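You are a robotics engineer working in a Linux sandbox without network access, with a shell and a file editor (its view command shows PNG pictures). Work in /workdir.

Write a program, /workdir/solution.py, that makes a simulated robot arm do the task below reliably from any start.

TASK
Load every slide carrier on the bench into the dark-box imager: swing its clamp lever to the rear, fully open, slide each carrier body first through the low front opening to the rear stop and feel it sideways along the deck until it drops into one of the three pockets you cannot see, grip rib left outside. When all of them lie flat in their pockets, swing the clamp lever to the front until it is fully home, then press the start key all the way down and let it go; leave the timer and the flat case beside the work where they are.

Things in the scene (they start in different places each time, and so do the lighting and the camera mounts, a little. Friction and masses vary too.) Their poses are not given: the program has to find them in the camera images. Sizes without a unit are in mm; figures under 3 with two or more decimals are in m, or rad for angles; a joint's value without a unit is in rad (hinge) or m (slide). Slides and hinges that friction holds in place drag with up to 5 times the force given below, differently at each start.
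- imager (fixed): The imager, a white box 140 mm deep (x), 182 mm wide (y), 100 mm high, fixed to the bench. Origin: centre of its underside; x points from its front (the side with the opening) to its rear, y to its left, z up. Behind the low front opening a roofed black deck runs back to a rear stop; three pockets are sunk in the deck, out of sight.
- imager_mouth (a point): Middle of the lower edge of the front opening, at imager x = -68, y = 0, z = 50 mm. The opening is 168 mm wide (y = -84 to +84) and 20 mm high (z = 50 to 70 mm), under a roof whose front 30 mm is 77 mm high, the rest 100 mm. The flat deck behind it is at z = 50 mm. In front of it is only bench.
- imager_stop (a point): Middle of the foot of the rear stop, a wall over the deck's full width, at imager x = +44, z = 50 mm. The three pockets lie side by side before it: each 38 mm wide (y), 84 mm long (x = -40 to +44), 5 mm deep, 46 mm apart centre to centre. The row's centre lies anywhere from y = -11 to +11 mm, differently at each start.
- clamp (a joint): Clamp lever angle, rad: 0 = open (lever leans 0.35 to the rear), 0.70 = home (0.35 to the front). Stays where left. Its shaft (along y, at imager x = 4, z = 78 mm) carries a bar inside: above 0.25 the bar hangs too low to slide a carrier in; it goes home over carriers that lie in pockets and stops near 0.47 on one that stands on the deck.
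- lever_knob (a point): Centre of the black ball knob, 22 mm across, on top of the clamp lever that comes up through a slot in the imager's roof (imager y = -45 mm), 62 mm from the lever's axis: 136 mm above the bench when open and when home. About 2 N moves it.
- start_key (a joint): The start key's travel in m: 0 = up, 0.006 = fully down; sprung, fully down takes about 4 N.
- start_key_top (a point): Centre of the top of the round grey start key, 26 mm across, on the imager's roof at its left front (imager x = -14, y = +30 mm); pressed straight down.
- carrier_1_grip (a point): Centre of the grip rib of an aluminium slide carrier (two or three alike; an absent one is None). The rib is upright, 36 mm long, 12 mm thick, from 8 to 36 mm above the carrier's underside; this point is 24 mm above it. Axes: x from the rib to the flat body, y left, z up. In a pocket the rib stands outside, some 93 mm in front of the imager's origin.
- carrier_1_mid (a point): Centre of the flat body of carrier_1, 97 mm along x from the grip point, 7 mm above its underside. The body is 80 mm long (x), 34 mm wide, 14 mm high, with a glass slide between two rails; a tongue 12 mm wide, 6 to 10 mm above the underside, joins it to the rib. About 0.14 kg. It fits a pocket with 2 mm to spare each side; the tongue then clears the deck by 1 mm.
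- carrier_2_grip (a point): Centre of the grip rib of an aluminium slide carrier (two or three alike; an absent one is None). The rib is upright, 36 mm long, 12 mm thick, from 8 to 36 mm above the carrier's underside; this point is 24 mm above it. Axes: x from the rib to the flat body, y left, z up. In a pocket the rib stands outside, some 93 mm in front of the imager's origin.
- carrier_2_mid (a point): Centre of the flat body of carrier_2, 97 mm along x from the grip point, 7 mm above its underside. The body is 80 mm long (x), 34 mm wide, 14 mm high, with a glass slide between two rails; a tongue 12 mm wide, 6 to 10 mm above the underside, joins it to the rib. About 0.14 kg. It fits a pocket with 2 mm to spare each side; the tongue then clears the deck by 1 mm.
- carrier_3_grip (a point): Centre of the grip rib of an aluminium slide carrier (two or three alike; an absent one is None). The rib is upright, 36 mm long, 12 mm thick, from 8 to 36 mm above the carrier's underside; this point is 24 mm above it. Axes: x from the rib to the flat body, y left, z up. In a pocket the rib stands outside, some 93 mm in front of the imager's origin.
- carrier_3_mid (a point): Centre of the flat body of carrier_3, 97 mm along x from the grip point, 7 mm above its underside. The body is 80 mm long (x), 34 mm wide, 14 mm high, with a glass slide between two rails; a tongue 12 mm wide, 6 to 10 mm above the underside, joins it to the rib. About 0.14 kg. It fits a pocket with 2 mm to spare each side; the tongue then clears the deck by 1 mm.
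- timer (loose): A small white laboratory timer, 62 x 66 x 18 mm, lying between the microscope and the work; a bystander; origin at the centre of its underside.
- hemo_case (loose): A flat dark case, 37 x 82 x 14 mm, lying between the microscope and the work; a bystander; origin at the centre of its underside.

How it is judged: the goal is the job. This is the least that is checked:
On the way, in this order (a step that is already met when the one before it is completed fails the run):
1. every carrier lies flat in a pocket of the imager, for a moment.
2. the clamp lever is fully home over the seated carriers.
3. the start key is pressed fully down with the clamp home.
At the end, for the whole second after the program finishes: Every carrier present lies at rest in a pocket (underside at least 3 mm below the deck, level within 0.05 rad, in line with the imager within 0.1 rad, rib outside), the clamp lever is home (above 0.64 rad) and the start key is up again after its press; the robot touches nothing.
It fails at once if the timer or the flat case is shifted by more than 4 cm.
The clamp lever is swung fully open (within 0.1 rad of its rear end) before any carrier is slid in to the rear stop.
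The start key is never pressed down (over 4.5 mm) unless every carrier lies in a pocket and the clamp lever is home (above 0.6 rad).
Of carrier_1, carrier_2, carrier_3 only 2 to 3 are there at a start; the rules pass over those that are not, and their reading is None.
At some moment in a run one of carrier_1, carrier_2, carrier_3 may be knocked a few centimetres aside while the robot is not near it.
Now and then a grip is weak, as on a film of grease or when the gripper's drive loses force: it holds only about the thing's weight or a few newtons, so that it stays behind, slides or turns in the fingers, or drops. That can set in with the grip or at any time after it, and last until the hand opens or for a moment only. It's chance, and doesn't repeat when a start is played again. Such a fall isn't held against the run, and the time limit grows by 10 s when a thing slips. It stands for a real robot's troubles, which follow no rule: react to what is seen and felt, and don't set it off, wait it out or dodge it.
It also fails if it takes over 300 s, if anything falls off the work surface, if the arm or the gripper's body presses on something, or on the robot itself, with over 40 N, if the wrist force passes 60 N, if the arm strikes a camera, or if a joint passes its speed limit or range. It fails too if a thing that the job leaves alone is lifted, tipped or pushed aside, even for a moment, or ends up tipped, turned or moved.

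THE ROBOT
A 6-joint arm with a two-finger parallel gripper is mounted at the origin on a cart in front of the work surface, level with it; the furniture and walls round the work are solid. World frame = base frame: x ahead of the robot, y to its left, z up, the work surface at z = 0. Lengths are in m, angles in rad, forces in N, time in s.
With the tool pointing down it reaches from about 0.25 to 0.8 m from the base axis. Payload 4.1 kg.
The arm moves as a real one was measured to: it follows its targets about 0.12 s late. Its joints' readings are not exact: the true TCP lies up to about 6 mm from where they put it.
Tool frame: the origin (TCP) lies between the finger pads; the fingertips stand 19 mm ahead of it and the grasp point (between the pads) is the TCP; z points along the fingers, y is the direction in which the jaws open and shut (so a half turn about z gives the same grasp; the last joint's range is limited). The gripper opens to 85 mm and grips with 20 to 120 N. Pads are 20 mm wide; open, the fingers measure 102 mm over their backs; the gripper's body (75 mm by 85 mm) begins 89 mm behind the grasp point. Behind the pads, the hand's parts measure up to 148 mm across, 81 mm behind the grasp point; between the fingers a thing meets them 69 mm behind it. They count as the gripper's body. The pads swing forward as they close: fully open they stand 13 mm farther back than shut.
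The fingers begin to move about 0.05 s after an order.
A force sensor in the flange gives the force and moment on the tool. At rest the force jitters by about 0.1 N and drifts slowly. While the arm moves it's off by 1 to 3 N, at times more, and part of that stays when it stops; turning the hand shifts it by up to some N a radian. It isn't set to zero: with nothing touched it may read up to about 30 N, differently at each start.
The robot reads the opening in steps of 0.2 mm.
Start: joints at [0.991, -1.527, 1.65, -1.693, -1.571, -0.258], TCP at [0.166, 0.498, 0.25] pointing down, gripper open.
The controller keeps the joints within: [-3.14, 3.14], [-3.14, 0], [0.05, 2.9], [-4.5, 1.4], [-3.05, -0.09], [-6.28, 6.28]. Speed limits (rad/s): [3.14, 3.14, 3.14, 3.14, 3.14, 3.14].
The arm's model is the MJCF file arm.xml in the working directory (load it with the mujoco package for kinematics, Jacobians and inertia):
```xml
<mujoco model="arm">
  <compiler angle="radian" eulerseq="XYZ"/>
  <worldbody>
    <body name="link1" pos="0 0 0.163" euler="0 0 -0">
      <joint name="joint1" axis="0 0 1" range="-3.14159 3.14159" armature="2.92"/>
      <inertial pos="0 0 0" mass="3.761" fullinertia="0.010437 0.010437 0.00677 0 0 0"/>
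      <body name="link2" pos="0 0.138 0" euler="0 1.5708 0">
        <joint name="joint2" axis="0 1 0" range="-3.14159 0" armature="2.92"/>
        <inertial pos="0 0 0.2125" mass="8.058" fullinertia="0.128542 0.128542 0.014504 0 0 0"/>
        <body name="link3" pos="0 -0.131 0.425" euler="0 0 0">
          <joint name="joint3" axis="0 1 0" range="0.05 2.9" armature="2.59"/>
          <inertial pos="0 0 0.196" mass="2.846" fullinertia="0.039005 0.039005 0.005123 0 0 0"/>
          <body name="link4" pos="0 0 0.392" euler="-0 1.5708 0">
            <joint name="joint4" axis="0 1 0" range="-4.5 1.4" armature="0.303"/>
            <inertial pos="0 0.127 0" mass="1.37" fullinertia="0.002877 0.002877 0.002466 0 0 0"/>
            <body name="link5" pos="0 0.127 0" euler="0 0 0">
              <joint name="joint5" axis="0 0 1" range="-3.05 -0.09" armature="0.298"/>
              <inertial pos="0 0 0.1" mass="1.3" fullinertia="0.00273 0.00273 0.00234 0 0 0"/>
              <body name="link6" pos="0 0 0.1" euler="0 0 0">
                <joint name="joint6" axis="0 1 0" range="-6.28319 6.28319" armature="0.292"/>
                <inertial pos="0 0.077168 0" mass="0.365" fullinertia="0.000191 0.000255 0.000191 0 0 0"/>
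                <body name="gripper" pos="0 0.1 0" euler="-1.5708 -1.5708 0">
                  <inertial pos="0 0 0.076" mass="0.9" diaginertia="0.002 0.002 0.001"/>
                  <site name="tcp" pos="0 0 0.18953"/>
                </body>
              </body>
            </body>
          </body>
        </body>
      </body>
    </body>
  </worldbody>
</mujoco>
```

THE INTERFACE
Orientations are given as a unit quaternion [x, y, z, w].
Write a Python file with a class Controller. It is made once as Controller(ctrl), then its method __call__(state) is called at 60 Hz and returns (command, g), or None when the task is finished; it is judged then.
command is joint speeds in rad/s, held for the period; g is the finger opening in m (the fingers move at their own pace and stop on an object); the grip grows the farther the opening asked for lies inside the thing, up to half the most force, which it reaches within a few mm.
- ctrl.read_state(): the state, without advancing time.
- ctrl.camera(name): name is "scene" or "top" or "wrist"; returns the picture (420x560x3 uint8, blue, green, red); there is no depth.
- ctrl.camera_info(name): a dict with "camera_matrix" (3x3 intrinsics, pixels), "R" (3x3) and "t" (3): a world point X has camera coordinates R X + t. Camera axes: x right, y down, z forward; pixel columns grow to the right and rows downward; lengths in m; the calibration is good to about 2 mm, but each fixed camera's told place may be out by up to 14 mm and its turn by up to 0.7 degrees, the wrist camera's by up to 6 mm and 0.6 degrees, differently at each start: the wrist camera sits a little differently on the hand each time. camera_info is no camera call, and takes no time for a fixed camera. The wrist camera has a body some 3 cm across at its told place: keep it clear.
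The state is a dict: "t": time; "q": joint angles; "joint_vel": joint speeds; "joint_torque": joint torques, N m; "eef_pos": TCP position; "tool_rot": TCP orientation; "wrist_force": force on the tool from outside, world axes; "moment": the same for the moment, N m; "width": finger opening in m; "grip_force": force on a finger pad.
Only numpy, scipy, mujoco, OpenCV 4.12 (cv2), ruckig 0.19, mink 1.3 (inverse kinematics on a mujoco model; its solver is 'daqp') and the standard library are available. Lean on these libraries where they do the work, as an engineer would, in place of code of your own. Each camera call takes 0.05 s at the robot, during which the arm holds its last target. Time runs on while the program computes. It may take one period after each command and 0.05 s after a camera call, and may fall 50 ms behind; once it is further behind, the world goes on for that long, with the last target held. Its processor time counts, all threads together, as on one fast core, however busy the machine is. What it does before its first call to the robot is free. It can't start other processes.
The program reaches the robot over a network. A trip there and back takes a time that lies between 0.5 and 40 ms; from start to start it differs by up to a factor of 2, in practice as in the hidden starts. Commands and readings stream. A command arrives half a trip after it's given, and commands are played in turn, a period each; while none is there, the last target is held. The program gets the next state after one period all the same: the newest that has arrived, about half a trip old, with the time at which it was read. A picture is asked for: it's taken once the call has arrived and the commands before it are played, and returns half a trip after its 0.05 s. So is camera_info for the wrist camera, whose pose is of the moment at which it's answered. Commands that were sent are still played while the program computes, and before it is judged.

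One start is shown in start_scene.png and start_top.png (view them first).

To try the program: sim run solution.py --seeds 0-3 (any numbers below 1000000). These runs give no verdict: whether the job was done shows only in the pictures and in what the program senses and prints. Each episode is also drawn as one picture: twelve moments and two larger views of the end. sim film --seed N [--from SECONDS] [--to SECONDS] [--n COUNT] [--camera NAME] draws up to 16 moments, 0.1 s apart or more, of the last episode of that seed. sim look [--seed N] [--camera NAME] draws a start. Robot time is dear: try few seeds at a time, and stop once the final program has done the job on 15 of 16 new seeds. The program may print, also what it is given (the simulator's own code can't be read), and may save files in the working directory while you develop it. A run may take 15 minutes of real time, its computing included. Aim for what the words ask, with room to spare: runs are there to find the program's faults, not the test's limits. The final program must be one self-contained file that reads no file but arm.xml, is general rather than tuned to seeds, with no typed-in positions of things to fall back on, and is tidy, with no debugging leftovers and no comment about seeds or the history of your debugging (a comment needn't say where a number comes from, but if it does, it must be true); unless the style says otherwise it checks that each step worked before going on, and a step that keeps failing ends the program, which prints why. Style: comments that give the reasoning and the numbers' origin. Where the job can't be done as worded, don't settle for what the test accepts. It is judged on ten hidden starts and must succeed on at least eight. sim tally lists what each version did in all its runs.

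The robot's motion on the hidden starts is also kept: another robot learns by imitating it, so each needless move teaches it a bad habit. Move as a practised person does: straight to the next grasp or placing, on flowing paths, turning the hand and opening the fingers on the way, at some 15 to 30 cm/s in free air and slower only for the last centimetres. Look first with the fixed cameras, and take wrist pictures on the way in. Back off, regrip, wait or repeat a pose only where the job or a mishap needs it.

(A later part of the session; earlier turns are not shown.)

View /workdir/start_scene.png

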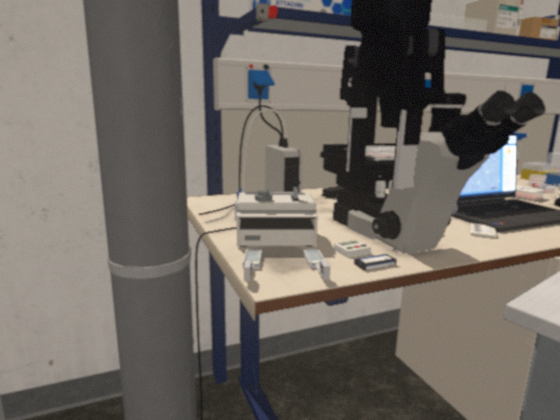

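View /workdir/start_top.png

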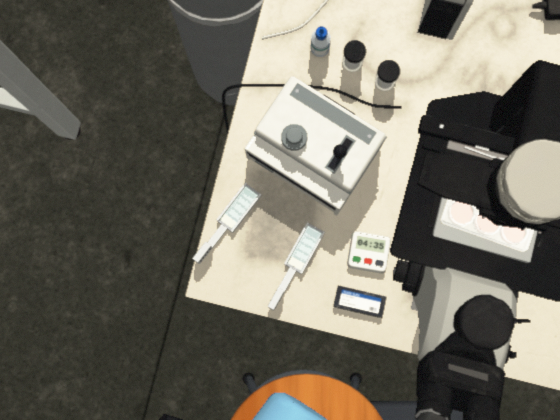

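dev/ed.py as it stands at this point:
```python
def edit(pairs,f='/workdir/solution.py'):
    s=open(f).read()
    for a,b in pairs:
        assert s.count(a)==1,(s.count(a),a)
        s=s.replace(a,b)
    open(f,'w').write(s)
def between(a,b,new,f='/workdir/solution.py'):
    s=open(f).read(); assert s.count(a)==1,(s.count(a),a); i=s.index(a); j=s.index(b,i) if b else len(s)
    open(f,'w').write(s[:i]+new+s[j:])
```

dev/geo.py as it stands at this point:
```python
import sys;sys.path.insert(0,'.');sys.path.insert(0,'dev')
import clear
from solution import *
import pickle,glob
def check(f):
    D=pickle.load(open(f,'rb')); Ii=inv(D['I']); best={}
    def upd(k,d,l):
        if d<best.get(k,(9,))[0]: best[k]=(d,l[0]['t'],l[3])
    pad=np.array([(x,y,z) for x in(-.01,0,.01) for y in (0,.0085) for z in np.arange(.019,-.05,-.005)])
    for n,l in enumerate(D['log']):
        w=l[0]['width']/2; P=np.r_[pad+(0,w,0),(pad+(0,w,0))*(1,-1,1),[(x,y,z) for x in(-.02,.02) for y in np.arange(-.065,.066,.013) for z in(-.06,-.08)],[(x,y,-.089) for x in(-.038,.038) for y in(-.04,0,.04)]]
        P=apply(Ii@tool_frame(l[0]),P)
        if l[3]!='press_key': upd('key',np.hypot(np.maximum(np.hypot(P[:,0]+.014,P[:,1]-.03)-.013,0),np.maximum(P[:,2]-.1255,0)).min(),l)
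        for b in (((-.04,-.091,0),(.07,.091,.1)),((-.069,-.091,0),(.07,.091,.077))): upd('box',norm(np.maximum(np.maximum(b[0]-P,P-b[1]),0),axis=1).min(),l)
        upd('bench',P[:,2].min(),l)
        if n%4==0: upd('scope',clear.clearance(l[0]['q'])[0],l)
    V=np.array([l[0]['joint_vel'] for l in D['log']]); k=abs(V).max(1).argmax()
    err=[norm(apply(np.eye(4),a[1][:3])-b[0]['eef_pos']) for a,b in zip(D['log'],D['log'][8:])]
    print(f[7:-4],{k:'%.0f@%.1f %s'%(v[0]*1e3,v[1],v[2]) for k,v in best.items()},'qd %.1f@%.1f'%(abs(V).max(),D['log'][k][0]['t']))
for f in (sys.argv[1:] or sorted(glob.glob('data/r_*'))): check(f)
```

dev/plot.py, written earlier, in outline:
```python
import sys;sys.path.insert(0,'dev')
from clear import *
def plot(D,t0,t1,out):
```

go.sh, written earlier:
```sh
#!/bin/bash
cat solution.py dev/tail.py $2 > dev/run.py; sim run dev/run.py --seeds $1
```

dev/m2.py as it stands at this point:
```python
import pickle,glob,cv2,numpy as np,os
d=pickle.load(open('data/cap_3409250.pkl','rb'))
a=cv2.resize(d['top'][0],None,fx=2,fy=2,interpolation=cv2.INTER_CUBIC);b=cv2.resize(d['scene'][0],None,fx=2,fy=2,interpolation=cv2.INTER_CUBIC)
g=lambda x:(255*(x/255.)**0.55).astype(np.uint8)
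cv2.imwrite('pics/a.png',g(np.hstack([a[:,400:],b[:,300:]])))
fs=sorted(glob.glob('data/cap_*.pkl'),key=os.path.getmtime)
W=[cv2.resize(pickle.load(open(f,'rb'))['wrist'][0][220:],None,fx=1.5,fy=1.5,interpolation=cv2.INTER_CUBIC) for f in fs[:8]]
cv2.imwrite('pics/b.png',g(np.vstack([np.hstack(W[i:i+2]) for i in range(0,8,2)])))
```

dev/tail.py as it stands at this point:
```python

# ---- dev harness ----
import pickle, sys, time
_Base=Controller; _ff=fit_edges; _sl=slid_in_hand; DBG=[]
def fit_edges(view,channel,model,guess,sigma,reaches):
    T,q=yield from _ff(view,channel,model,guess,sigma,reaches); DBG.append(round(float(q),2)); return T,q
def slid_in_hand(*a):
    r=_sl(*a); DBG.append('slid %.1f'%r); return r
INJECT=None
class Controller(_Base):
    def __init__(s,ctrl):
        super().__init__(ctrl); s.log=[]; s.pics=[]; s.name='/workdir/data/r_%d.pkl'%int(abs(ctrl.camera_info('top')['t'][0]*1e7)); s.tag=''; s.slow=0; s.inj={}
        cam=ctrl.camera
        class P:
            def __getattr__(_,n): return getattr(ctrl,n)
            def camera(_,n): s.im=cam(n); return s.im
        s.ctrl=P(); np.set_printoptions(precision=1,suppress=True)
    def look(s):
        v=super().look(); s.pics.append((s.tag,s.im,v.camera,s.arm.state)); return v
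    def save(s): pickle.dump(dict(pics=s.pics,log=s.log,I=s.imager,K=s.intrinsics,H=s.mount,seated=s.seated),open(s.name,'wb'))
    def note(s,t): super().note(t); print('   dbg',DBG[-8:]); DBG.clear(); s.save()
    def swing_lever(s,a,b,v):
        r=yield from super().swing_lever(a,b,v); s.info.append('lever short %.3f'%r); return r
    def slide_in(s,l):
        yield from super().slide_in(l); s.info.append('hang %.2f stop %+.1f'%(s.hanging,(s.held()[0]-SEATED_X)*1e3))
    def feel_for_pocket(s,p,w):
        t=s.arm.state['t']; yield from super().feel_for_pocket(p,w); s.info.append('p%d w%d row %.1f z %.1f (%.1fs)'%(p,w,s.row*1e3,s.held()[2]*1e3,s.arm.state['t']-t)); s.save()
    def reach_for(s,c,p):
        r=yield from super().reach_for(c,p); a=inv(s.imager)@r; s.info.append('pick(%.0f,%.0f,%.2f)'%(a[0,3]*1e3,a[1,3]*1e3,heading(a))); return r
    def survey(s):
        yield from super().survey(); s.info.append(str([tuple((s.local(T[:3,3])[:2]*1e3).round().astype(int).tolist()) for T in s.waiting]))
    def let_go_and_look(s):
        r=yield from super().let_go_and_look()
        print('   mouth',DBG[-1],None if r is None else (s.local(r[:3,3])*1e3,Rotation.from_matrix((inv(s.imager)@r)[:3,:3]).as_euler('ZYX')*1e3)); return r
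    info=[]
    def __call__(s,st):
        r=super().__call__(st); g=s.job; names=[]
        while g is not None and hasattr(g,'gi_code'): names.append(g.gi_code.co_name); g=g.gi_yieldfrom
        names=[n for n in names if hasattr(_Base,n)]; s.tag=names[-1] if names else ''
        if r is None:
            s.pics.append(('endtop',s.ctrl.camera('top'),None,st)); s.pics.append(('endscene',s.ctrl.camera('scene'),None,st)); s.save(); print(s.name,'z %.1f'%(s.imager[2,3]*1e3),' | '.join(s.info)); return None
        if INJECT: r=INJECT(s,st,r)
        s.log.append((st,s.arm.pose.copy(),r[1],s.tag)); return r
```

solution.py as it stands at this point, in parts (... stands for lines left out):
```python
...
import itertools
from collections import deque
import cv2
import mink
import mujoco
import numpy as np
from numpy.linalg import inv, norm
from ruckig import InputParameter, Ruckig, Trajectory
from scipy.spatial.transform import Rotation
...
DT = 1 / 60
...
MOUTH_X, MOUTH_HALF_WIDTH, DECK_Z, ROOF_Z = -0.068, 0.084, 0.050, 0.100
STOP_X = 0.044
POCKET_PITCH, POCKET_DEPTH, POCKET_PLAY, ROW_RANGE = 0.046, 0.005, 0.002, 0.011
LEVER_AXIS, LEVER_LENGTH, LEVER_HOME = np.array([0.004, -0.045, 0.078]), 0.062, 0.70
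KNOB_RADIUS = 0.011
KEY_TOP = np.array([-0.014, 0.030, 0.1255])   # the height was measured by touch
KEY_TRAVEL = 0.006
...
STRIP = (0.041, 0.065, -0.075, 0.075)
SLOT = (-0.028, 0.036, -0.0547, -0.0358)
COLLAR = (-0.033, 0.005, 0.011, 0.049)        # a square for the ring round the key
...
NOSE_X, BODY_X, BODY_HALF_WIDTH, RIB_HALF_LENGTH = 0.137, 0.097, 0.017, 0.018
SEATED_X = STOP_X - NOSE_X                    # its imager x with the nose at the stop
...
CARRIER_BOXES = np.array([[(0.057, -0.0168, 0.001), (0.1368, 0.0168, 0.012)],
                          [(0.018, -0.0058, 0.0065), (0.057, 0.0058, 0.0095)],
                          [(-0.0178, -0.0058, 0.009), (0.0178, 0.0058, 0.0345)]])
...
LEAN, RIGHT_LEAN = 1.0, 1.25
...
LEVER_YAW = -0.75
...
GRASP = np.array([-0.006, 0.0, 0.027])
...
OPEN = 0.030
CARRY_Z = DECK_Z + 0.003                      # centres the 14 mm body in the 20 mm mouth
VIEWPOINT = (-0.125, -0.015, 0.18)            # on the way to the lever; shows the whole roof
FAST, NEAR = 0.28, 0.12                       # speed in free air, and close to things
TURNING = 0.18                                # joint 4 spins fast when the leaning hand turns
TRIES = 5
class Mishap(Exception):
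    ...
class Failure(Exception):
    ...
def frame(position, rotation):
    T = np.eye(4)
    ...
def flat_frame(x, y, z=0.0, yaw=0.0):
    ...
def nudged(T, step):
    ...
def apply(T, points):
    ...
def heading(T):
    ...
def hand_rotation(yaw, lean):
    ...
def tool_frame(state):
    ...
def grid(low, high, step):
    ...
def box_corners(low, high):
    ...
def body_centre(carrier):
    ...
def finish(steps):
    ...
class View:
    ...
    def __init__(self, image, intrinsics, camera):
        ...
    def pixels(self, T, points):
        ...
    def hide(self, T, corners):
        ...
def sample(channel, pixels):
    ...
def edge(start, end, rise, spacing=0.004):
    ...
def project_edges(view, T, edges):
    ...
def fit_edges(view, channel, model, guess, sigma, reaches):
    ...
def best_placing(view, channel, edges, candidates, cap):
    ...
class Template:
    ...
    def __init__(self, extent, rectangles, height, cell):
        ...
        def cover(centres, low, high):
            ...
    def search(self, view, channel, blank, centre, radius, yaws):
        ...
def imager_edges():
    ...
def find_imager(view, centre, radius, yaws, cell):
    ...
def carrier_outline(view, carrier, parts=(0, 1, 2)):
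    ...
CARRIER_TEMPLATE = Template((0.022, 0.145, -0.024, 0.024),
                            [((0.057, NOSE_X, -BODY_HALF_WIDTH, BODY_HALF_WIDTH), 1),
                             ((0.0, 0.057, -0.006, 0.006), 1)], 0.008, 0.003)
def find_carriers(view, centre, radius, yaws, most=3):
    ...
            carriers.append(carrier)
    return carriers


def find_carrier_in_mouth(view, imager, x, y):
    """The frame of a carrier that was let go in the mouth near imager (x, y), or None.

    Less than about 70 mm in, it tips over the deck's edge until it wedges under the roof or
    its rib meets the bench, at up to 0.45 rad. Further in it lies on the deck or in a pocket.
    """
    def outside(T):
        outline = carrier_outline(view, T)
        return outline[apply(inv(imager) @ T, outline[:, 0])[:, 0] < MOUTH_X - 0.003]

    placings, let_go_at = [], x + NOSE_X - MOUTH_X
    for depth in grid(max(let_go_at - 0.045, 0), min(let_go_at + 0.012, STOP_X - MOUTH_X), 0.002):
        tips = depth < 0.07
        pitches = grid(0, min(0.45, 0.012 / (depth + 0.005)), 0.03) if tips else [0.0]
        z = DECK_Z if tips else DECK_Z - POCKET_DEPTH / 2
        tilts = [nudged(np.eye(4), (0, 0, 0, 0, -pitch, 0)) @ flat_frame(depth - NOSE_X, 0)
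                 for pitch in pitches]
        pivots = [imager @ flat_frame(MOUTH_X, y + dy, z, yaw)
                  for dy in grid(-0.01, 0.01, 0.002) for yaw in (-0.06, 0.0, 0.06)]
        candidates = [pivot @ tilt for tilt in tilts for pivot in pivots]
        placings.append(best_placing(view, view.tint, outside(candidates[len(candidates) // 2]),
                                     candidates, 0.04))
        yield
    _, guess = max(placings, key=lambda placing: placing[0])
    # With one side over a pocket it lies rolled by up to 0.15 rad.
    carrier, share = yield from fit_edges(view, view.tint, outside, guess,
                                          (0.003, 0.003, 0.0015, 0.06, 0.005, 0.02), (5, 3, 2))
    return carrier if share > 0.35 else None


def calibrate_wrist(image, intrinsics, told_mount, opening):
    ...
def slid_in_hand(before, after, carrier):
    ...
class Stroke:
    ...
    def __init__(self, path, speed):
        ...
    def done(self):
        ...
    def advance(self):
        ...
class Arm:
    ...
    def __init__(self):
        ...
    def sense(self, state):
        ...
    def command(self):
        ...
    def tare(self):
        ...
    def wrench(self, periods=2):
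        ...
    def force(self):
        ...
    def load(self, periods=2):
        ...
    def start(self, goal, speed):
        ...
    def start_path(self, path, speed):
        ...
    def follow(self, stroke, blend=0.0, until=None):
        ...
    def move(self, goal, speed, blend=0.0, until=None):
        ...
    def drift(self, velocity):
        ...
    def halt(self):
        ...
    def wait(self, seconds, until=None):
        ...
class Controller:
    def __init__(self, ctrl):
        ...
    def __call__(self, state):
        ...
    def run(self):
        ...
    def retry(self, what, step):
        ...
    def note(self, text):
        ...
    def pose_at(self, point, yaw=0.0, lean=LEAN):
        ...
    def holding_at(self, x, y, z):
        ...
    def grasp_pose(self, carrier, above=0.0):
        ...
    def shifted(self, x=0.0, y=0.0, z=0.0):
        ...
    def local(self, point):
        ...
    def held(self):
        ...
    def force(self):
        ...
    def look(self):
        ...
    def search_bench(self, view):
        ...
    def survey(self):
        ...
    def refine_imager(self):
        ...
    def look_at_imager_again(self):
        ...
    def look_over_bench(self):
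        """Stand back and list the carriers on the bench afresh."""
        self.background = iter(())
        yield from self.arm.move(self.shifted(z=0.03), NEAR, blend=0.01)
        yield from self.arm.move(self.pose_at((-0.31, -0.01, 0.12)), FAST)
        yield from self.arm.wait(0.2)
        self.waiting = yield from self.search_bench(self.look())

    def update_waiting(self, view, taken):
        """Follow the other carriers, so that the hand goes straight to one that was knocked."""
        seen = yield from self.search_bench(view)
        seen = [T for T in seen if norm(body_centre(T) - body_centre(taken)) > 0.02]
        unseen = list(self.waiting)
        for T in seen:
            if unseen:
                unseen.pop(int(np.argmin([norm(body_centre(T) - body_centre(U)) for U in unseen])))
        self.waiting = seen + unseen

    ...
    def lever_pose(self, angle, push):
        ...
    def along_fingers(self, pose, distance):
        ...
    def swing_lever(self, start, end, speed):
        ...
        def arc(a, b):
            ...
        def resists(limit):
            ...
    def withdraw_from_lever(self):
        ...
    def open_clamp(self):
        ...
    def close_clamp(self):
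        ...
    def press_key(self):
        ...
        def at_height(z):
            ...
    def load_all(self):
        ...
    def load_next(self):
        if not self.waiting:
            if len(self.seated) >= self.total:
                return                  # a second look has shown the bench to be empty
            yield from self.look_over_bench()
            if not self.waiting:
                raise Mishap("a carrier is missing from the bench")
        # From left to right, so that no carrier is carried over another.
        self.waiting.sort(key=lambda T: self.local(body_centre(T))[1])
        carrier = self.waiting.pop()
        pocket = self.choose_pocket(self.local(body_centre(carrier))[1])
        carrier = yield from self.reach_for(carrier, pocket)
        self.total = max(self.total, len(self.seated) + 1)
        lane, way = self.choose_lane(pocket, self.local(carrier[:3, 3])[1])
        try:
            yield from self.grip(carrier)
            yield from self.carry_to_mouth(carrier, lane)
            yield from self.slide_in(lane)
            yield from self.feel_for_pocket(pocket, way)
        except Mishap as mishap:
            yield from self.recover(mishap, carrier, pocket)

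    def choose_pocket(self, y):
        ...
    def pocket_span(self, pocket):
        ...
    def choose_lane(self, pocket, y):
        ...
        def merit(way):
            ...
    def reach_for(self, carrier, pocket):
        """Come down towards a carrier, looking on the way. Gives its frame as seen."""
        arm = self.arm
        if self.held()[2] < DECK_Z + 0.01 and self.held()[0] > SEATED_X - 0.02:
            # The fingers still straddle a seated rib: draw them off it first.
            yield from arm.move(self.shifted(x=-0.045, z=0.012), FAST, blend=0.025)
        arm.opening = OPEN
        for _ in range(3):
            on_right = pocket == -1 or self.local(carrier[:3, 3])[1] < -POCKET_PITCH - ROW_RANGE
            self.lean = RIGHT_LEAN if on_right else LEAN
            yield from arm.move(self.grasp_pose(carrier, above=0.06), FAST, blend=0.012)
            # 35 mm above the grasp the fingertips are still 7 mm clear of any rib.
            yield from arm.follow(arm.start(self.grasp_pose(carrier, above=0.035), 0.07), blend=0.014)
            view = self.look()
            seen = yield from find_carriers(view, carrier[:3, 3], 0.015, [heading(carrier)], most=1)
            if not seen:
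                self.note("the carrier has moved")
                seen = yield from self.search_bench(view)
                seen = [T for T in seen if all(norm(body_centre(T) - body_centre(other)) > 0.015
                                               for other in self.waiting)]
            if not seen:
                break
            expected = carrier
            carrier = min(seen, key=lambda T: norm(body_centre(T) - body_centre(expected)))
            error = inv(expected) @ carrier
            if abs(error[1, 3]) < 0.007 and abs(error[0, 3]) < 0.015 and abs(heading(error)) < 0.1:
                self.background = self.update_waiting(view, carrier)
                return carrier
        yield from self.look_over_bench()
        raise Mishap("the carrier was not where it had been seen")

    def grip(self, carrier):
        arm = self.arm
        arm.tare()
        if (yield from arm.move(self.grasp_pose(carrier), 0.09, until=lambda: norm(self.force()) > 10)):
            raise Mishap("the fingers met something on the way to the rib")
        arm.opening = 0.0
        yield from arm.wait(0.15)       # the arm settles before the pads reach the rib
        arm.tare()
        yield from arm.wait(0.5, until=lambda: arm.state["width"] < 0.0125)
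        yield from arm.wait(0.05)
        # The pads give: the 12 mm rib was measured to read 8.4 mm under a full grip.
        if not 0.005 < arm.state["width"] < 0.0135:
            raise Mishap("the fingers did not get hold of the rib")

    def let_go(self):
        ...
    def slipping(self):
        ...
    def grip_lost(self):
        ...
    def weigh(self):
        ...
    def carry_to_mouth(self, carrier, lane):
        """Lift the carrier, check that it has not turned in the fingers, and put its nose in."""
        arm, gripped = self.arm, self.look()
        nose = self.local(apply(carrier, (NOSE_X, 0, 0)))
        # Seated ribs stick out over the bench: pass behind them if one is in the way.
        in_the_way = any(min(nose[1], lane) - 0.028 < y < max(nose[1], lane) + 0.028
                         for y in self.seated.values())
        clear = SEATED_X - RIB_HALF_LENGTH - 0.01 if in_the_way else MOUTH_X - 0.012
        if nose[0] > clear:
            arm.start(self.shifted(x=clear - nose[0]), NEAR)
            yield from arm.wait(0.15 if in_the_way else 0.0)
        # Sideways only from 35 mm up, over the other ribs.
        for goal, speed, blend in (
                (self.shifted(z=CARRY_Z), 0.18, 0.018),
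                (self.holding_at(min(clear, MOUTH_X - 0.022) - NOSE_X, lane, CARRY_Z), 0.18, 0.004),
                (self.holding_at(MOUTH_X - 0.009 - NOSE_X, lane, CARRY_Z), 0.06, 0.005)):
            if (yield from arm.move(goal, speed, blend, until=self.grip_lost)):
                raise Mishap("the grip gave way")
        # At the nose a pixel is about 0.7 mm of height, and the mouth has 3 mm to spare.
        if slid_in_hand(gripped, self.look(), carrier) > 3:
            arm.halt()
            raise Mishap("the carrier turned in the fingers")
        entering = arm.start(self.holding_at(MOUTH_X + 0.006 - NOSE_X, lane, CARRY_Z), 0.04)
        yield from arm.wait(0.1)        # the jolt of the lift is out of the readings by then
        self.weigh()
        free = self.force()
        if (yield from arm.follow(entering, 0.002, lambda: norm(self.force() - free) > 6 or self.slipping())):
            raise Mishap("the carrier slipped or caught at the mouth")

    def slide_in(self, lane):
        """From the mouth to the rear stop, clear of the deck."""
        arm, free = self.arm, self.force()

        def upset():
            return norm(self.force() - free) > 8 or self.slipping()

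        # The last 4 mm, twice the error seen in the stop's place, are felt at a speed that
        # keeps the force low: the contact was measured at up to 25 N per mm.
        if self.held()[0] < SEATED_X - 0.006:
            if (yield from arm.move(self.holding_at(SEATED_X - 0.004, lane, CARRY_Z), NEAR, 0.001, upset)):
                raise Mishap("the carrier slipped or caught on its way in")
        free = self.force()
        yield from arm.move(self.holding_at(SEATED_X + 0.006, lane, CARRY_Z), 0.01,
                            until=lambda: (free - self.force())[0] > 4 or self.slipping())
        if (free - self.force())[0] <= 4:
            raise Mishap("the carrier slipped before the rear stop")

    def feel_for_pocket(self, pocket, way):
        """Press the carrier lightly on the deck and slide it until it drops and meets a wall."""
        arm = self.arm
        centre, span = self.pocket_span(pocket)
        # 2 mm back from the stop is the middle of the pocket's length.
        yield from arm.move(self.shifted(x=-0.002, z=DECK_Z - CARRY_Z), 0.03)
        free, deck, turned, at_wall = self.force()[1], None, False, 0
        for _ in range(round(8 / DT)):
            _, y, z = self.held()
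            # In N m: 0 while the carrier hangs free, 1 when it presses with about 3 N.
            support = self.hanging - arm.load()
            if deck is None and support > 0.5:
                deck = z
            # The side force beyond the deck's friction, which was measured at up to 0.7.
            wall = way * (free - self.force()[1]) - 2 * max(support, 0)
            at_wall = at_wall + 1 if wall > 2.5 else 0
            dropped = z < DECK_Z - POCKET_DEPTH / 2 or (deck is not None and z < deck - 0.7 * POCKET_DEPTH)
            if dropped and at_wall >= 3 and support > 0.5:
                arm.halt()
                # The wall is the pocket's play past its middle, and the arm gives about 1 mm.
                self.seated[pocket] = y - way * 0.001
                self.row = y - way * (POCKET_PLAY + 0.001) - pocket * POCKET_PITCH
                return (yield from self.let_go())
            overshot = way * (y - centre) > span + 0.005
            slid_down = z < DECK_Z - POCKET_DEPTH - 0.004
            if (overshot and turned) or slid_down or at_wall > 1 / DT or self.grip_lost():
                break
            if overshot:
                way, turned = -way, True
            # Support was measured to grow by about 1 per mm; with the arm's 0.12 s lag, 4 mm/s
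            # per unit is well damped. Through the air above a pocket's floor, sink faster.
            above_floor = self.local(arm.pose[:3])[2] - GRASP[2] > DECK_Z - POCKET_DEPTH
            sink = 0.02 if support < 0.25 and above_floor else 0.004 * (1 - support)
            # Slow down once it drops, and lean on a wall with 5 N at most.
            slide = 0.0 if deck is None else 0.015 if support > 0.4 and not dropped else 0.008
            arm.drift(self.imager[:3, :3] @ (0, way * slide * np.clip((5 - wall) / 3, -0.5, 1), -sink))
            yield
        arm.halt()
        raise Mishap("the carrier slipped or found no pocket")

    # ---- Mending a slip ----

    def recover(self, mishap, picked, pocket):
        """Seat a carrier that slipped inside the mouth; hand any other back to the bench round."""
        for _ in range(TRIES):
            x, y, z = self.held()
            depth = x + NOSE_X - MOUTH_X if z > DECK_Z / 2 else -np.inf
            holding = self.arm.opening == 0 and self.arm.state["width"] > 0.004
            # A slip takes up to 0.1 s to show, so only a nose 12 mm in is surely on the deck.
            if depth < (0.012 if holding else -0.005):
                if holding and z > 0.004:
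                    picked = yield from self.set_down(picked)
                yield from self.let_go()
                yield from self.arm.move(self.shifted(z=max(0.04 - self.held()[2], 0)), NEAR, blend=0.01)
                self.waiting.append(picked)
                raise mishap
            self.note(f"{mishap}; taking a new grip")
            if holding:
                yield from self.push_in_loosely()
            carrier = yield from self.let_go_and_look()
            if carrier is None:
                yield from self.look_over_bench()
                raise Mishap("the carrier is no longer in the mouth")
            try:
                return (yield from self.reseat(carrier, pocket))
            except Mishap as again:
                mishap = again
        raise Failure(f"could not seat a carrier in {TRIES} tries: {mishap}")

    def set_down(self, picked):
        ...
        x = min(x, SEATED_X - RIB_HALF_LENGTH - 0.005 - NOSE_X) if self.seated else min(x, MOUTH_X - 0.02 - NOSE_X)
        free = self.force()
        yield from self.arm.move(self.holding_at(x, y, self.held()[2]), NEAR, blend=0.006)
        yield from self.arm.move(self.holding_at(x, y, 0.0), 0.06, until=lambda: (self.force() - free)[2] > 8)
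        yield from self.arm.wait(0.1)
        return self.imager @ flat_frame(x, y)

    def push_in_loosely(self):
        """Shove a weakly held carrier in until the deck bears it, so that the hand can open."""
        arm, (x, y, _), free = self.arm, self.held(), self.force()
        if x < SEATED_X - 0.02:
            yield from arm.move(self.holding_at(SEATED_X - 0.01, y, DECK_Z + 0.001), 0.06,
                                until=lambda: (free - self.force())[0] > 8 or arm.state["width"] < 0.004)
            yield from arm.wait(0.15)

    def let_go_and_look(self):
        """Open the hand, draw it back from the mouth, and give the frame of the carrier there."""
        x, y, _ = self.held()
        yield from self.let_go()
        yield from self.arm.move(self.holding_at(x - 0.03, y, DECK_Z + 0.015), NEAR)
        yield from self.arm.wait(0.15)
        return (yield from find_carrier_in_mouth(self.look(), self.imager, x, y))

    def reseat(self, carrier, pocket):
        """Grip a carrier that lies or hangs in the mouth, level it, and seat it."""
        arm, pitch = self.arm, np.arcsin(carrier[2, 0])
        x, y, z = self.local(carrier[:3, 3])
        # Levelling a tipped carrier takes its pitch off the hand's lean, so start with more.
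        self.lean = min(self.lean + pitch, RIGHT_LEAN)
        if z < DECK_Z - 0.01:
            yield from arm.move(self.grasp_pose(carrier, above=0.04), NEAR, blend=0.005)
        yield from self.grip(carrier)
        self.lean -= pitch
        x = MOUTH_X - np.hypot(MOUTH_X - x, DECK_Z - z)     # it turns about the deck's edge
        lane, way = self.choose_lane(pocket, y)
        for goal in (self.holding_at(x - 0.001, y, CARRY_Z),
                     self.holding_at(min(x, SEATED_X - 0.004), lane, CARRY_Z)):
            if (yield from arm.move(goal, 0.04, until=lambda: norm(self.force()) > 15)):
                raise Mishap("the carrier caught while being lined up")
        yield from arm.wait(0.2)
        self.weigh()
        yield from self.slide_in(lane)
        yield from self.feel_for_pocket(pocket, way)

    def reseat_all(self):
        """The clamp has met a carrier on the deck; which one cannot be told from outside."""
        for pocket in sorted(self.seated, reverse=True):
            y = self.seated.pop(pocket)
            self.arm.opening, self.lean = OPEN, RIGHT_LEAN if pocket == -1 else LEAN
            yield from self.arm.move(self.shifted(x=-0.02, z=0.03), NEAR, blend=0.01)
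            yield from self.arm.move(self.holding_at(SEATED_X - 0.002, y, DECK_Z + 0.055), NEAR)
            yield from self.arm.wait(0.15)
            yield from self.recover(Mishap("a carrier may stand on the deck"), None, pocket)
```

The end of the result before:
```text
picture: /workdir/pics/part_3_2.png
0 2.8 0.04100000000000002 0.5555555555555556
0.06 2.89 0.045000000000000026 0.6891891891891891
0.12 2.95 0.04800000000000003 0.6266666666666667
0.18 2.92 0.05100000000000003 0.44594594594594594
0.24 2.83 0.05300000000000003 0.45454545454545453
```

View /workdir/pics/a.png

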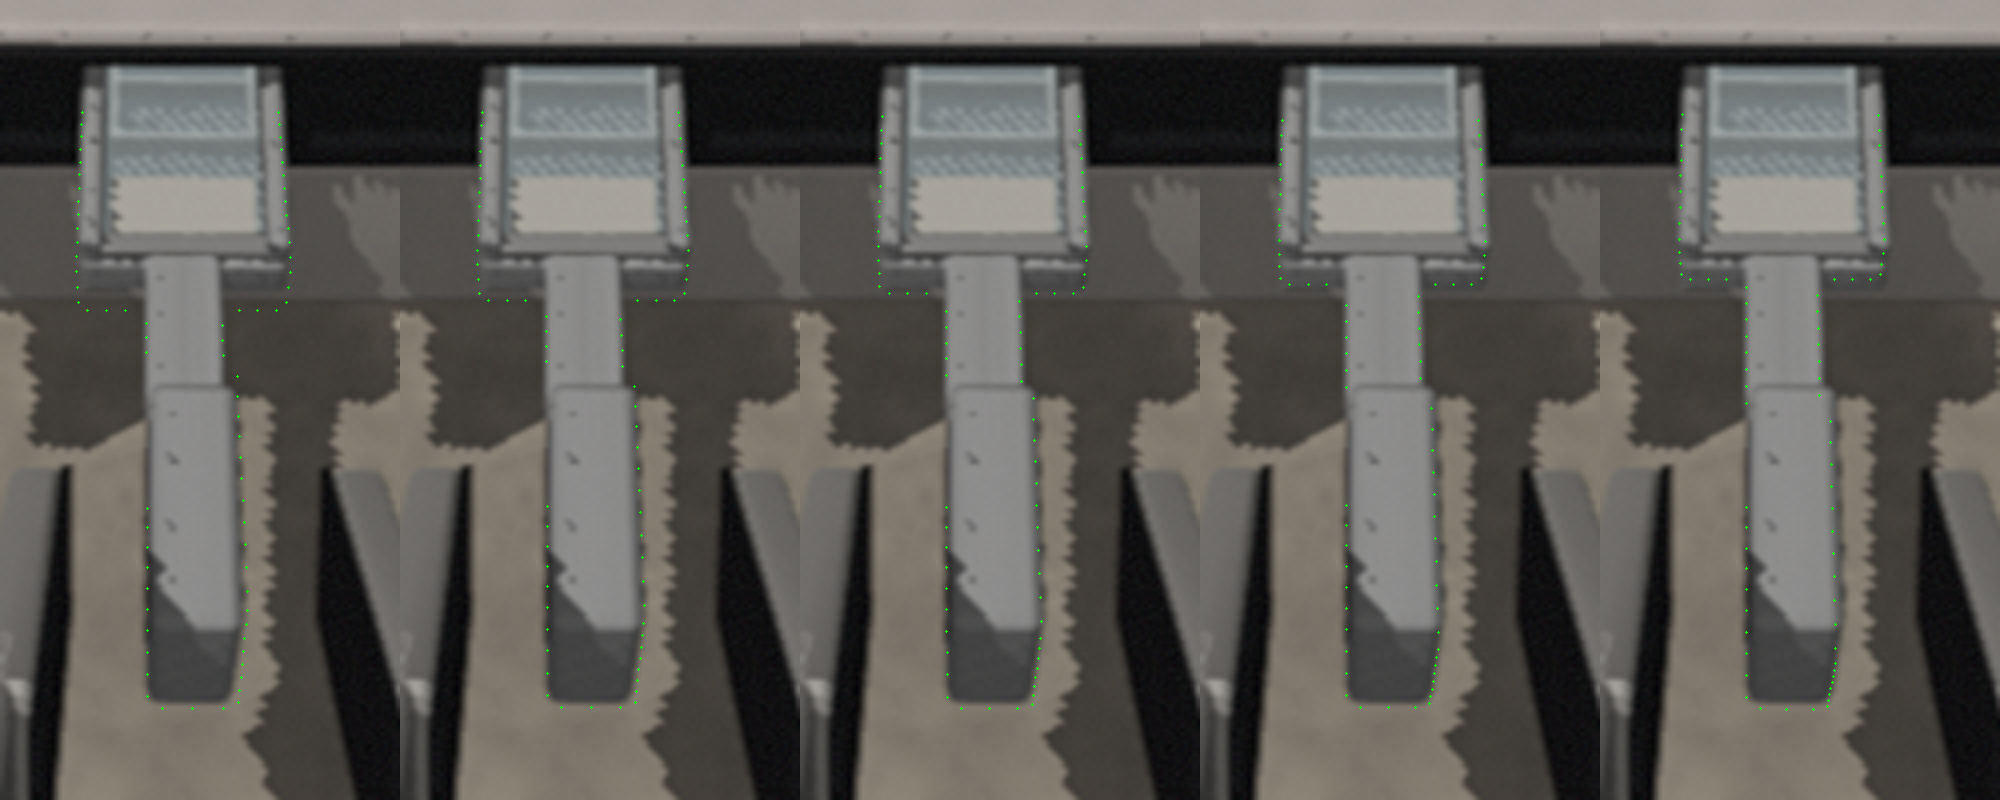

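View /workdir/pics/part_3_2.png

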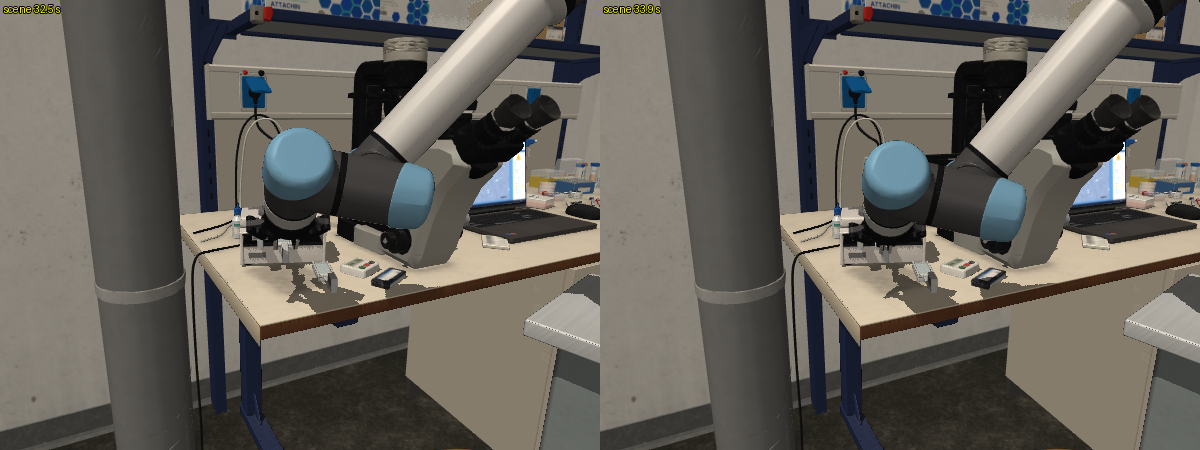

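```bash
cd /workdir; python - <<'E'
import sys;sys.path.insert(0,'dev')
from ed import *
edit([
("""    Less than about 70 mm in, it tips over the deck's edge until it wedges under the roof or
    its rib meets the bench, at up to 0.45 rad. Further in it lies on the deck or in a pocket.
""","""    One view cannot tell a low rib from a near one, so the pitch is taken from how it must
    rest: with its weight outside (some 55 to 75 mm in, or less) it tips over the deck's edge
    until the nose has used the 6 mm under the roof or, at 0.41 rad, the rib is on the bench.
    Further in it lies on the deck or in a pocket.
"""),
("""        tips = depth < 0.07
        pitches = grid(0, min(0.45, 0.012 / (depth + 0.005)), 0.03) if tips else [0.0]
        z = DECK_Z if tips else DECK_Z - POCKET_DEPTH / 2
""","""        tipped = min(0.41, 0.0063 / depth)
        pitches = [tipped] if depth < 0.055 else [tipped, 0.0] if depth < 0.075 else [0.0]
        z = DECK_Z if depth < 0.1 else DECK_Z - POCKET_DEPTH / 2
"""),
("max(let_go_at - 0.045, 0), min(let_go_at + 0.012,","max(let_go_at - 0.045, 0.002), min(let_go_at + 0.016,"),
("return carrier if share > 0.35 else None","return carrier if share > 0.4 else None"),
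("""        yield from arm.wait(0.15)       # the arm settles before the pads reach the rib
        arm.tare()
""","""        yield from arm.wait(0.15)       # the arm settles before the pads reach the rib
        if self.force()[2] > 10:
            raise Mishap("the fingers stand on something")
        arm.tare()
"""),
("slid_down = z < DECK_Z - POCKET_DEPTH - 0.004","slid_down = z < DECK_Z - POCKET_DEPTH - 0.006"),
("yield from self.recover(mishap, carrier, pocket)","yield from self.recover(mishap, pocket)"),
("""Mishap("a carrier may stand on the deck"), None, pocket)""","""Mishap("a carrier may stand on the deck"), pocket)"""),
("def slide_in(self, lane):","def slide_in(self, lane, speed=NEAR):"),
("lane, CARRY_Z), NEAR, 0.001, upset)","lane, CARRY_Z), speed, 0.001, upset)"),
("""        self.weigh()
        yield from self.slide_in(lane)
""","""        self.weigh()
        yield from self.slide_in(lane, 0.04)    # gently: this grip is less well known
"""),
])
between("    def recover(self","    def push_in_loosely",'''    def recover(self, mishap, pocket):
        """Seat a carrier that slipped inside the mouth. Any other is listed as waiting again."""
        for _ in range(TRIES):
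            x, y, z = self.held()
            depth = x + NOSE_X - MOUTH_X if z > DECK_Z / 2 else -np.inf
            holding = self.arm.opening == 0 and self.arm.state["width"] > 0.004
            # A slip takes up to 0.1 s to show, so only a nose 12 mm in is surely on the deck.
            if depth < (0.012 if holding else -0.005):
                if holding and z > 0.004:
                    yield from self.set_down()
                yield from self.let_go()
                self.waiting.append(self.below_hand())
                yield from self.arm.move(self.shifted(z=max(0.04 - self.held()[2], 0)), NEAR, blend=0.01)
                raise mishap
            self.note(f"{mishap}; taking a new grip")
            if holding:
                yield from self.push_in_loosely()
            carrier = yield from self.let_go_and_look()
            try:
                return (yield from self.reseat(carrier, pocket))
            except Mishap as again:
                mishap = again
        raise Failure(f"could not seat a carrier in {TRIES} tries: {mishap}")

    def below_hand(self):
        """Where a carrier would lie that came straight down from the fingers."""
        x, y, _, yaw, _ = self.arm.goal
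        return flat_frame(x, y, self.imager[2, 3], yaw) @ flat_frame(-GRASP[0], 0)

    def set_down(self):
        """Lower a badly held carrier on to a free strip of the bench."""
        x, y, z = self.held()
        others = [self.local(body_centre(T))[1] for T in self.waiting]
        # The nearest strip with room beside it; further left than 50 mm the bench's edge is near.
        spots = sorted(y + grid(-0.06, 0.06, 0.005), key=lambda spot: abs(spot - y))
        y = max((spot for spot in spots if min(y, -0.06) <= spot <= max(y, 0.05)),
                key=lambda spot: min([0.045] + [abs(spot - other) for other in others]))
        # Back first, off the deck and from under the seated ribs.
        clear = SEATED_X - RIB_HALF_LENGTH - 0.005 if self.seated else MOUTH_X - 0.02
        x, free = min(x, clear - NOSE_X), self.force()
        yield from self.arm.move(self.holding_at(x, y, z), NEAR, blend=0.006)
        yield from self.arm.move(self.holding_at(x, y, 0.0), 0.06, until=lambda: (self.force() - free)[2] > 8)
        yield from self.arm.wait(0.1)

''')
between("    def let_go_and_look","    def reseat(self",'''    def let_go_and_look(self):
        """Open the hand, draw it back from the mouth, and give the frame of the carrier there."""
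        (x, y, _), below = self.held(), self.below_hand()
        yield from self.let_go()
        yield from self.arm.move(self.holding_at(x - 0.03, y, DECK_Z + 0.015), NEAR)
        yield from self.arm.wait(0.15)
        view = self.look()
        # The bench comes first: a carrier lying there can pass for one tipped in the mouth.
        if x + BODY_X < MOUTH_X + 0.02:
            fallen = yield from find_carriers(view, below[:3, 3], 0.05,
                                              heading(below) + grid(-0.24, 0.24, 0.08))
            fallen = [T for T in fallen if not self.is_waiting(T)]
            if fallen:
                self.waiting.append(fallen[0])
                raise Mishap("the carrier fell on to the bench")
        carrier = yield from find_carrier_in_mouth(view, self.imager, x, y)
        if carrier is None:
            yield from self.look_over_bench()
            raise Mishap("the carrier is not to be seen in the mouth")
        return carrier

''')
edit([
("""                seen = [T for T in seen if all(norm(body_centre(T) - body_centre(other)) > 0.015
                                               for other in self.waiting)]
""","""                seen = [T for T in seen if not self.is_waiting(T)]
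"""),
("    def update_waiting(self","""    def is_waiting(self, carrier):
        return any(norm(body_centre(carrier) - body_centre(T)) < 0.015 for T in self.waiting)

    def update_waiting(self"""),
])
E
(cat dev/inj.py; echo "INJECT=make({0:('d',.008,.02,.3),1:('d',.02,.02,.5),2:('d',.04,.02,.5)})") > dev/i1.py; rm data/r_*; dev/go.sh 3 dev/i1.py | grep -v dbg
(cat dev/inj.py; echo "INJECT=make({0:('z',.03,.0118,1.5),1:('d',-.004,.0118,1.5),2:('d',.02,.0118,2.5)})") > dev/i2.py; dev/go.sh 4 dev/i2.py | grep -v dbg; python dev/geo.py
```

```text
seed 3: stopped at 33.62 s: the program stopped with an error, or used up its computing time (33.62 s)
  peaks (forces smoothed over 0.04 s; joint_speed as a share of its limit): {'wrist_N': 26.86, 'joint_speed': 0.68}
  printed:
    Traceback (most recent call last):
      File "/workdir/dev/run.py", line 808, in load_next
        yield from self.slide_in(lane)
      File "/workdir/dev/run.py", line 1119, in slide_in
        yield from super().slide_in(l); s.info.append('hang %.2f stop %+.1f'%(s.hanging,(s.held()[0]-SEATED_X)*1e3))
        ^^^^^^^^^^^^^^^^^^^^^^^^^^^^^^
      File "/workdir/dev/run.py", line 943, in slide_in
        raise Mishap("the carrier slipped or caught on its way in")
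    program.Mishap: the carrier slipped or caught on its way in
    
    During handling of the above exception, another exception occurred:
    
    Traceback (most recent call last):
      File "/workdir/dev/run.py", line 1131, in __call__
        r=super().__call__(st); g=s.job; names=[]
      File "/workdir/dev/run.py", line 549, in __call__
        next(self.job)
        ~~~~^^^^^^^^^^
      File "/workdir/dev/run.py", line 561, in run
        yield from self.load_all()
      File "/workdir/dev/run.py", line 789, in load_all
        yield from self.retry("load a carrier", self.load_next)
      File "/workdir/dev/run.py", line 569, in retry
        return (yield from step())
                ^^^^^^^^^^^^^^^^^
      File "/workdir/dev/run.py", line 811, in load_next
        yield from self.recover(mishap, pocket)
      File "/workdir/dev/run.py", line 1011, in recover
        return (yield from self.reseat(carrier, pocket))
                ^^^^^^^^^^^^^^^^^^^^^^^^^^^^^^^^^^^^^^^
      File "/workdir/dev/run.py", line 1083, in reseat
        yield from self.slide_in(lane, 0.04)    # gently: this grip is less well known
                   ~~~~~~~~~~~~~^^^^^^^^^^^^
    TypeError: Controller.slide_in() takes 2 positional arguments but 3 were given
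       INJECT 9.2 ('d', 0.008, 0.02, 0.3)
    9.3 s: the carrier slipped or caught on its way in; taking a new grip
    11.1 s: load a carrier: the carrier fell on to the bench
       INJECT 21.1 ('d', 0.02, 0.02, 0.5)
    21.2 s: the carrier slipped or caught on its way in; taking a new grip
       mouth 0.65 (array([-165.8,   -5.6,   33.7]), array([ -16.2, -169.6,   22.4]))
    26.2 s: the grip does not bear the carrier; taking a new grip
       mouth 0.84 (array([-100.1,   -5.7,   47.6]), array([-6.4,  0.2, 47.3]))
    30.7 s: the grip does not bear the carrier; taking a new grip
       mouth 0.94 (array([-101.5,   -7.4,   47.5]), array([-3.2,  0.1, 41.1]))
seed 3 drawn, picture: /workdir/pics/film_41_3.png
1 run
seed 4: stopped at 37.17 s: the program stopped with an error, or used up its computing time (37.17 s)
  peaks (forces smoothed over 0.04 s; joint_speed as a share of its limit): {'wrist_N': 27.19, 'joint_speed': 0.71}
  printed:
    Traceback (most recent call last):
      File "/workdir/dev/run.py", line 808, in load_next
        yield from self.slide_in(lane)
      File "/workdir/dev/run.py", line 1119, in slide_in
        yield from super().slide_in(l); s.info.append('hang %.2f stop %+.1f'%(s.hanging,(s.held()[0]-SEATED_X)*1e3))
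        ^^^^^^^^^^^^^^^^^^^^^^^^^^^^^^
      File "/workdir/dev/run.py", line 943, in slide_in
        raise Mishap("the carrier slipped or caught on its way in")
    program.Mishap: the carrier slipped or caught on its way in
    
    During handling of the above exception, another exception occurred:
    
    Traceback (most recent call last):
      File "/workdir/dev/run.py", line 1131, in __call__
        r=super().__call__(st); g=s.job; names=[]
      File "/workdir/dev/run.py", line 549, in __call__
        next(self.job)
        ~~~~^^^^^^^^^^
      File "/workdir/dev/run.py", line 561, in run
        yield from self.load_all()
      File "/workdir/dev/run.py", line 789, in load_all
        yield from self.retry("load a carrier", self.load_next)
      File "/workdir/dev/run.py", line 569, in retry
        return (yield from step())
                ^^^^^^^^^^^^^^^^^
      File "/workdir/dev/run.py", line 811, in load_next
        yield from self.recover(mishap, pocket)
      File "/workdir/dev/run.py", line 1011, in recover
        return (yield from self.reseat(carrier, pocket))
                ^^^^^^^^^^^^^^^^^^^^^^^^^^^^^^^^^^^^^^^
      File "/workdir/dev/run.py", line 1083, in reseat
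        yield from self.slide_in(lane, 0.04)    # gently: this grip is less well known
                   ~~~~~~~~~~~~~^^^^^^^^^^^^
    TypeError: Controller.slide_in() takes 2 positional arguments but 3 were given
       INJECT 8.4 ('z', 0.03, 0.0118, 1.5)
    10.0 s: load a carrier: the grip gave way
       INJECT 20.0 ('d', -0.004, 0.0118, 1.5)
    22.3 s: load a carrier: the carrier slipped or caught on its way in
       INJECT 32.5 ('d', 0.02, 0.0118, 2.5)
    32.6 s: the carrier slipped or caught on its way in; taking a new grip
       mouth 0.53 (array([-100.1,  -52.7,   47.4]), array([52.4, -0. , -2.9]))
seed 4 drawn, picture: /workdir/pics/film_42_4.png
1 run
3268334 {'key': '31@5.7 reach_for', 'box': '8@15.5 feel_for_pocket', 'bench': '8@7.5 grip', 'scope': '29@30.6 reseat'} qd 2.1@1.6
3404586 {'key': '30@5.9 reach_for', 'box': '8@27.1 feel_for_pocket', 'bench': '8@9.7 recover', 'scope': '44@27.4 feel_for_pocket'} qd 2.2@1.6
```

```bash
cd /workdir; sed -i 's/def slide_in(s,l):/def slide_in(s,*l):/; s/super().slide_in(l)/super().slide_in(*l)/' dev/tail.py; python - <<'E'
import sys;sys.path.insert(0,'dev')
from plot import *
D=pickle.load(open('data/r_3268334.pkl','rb')); plot(D,23,31,'pics/b.png')
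E
```

View /workdir/pics/b.png

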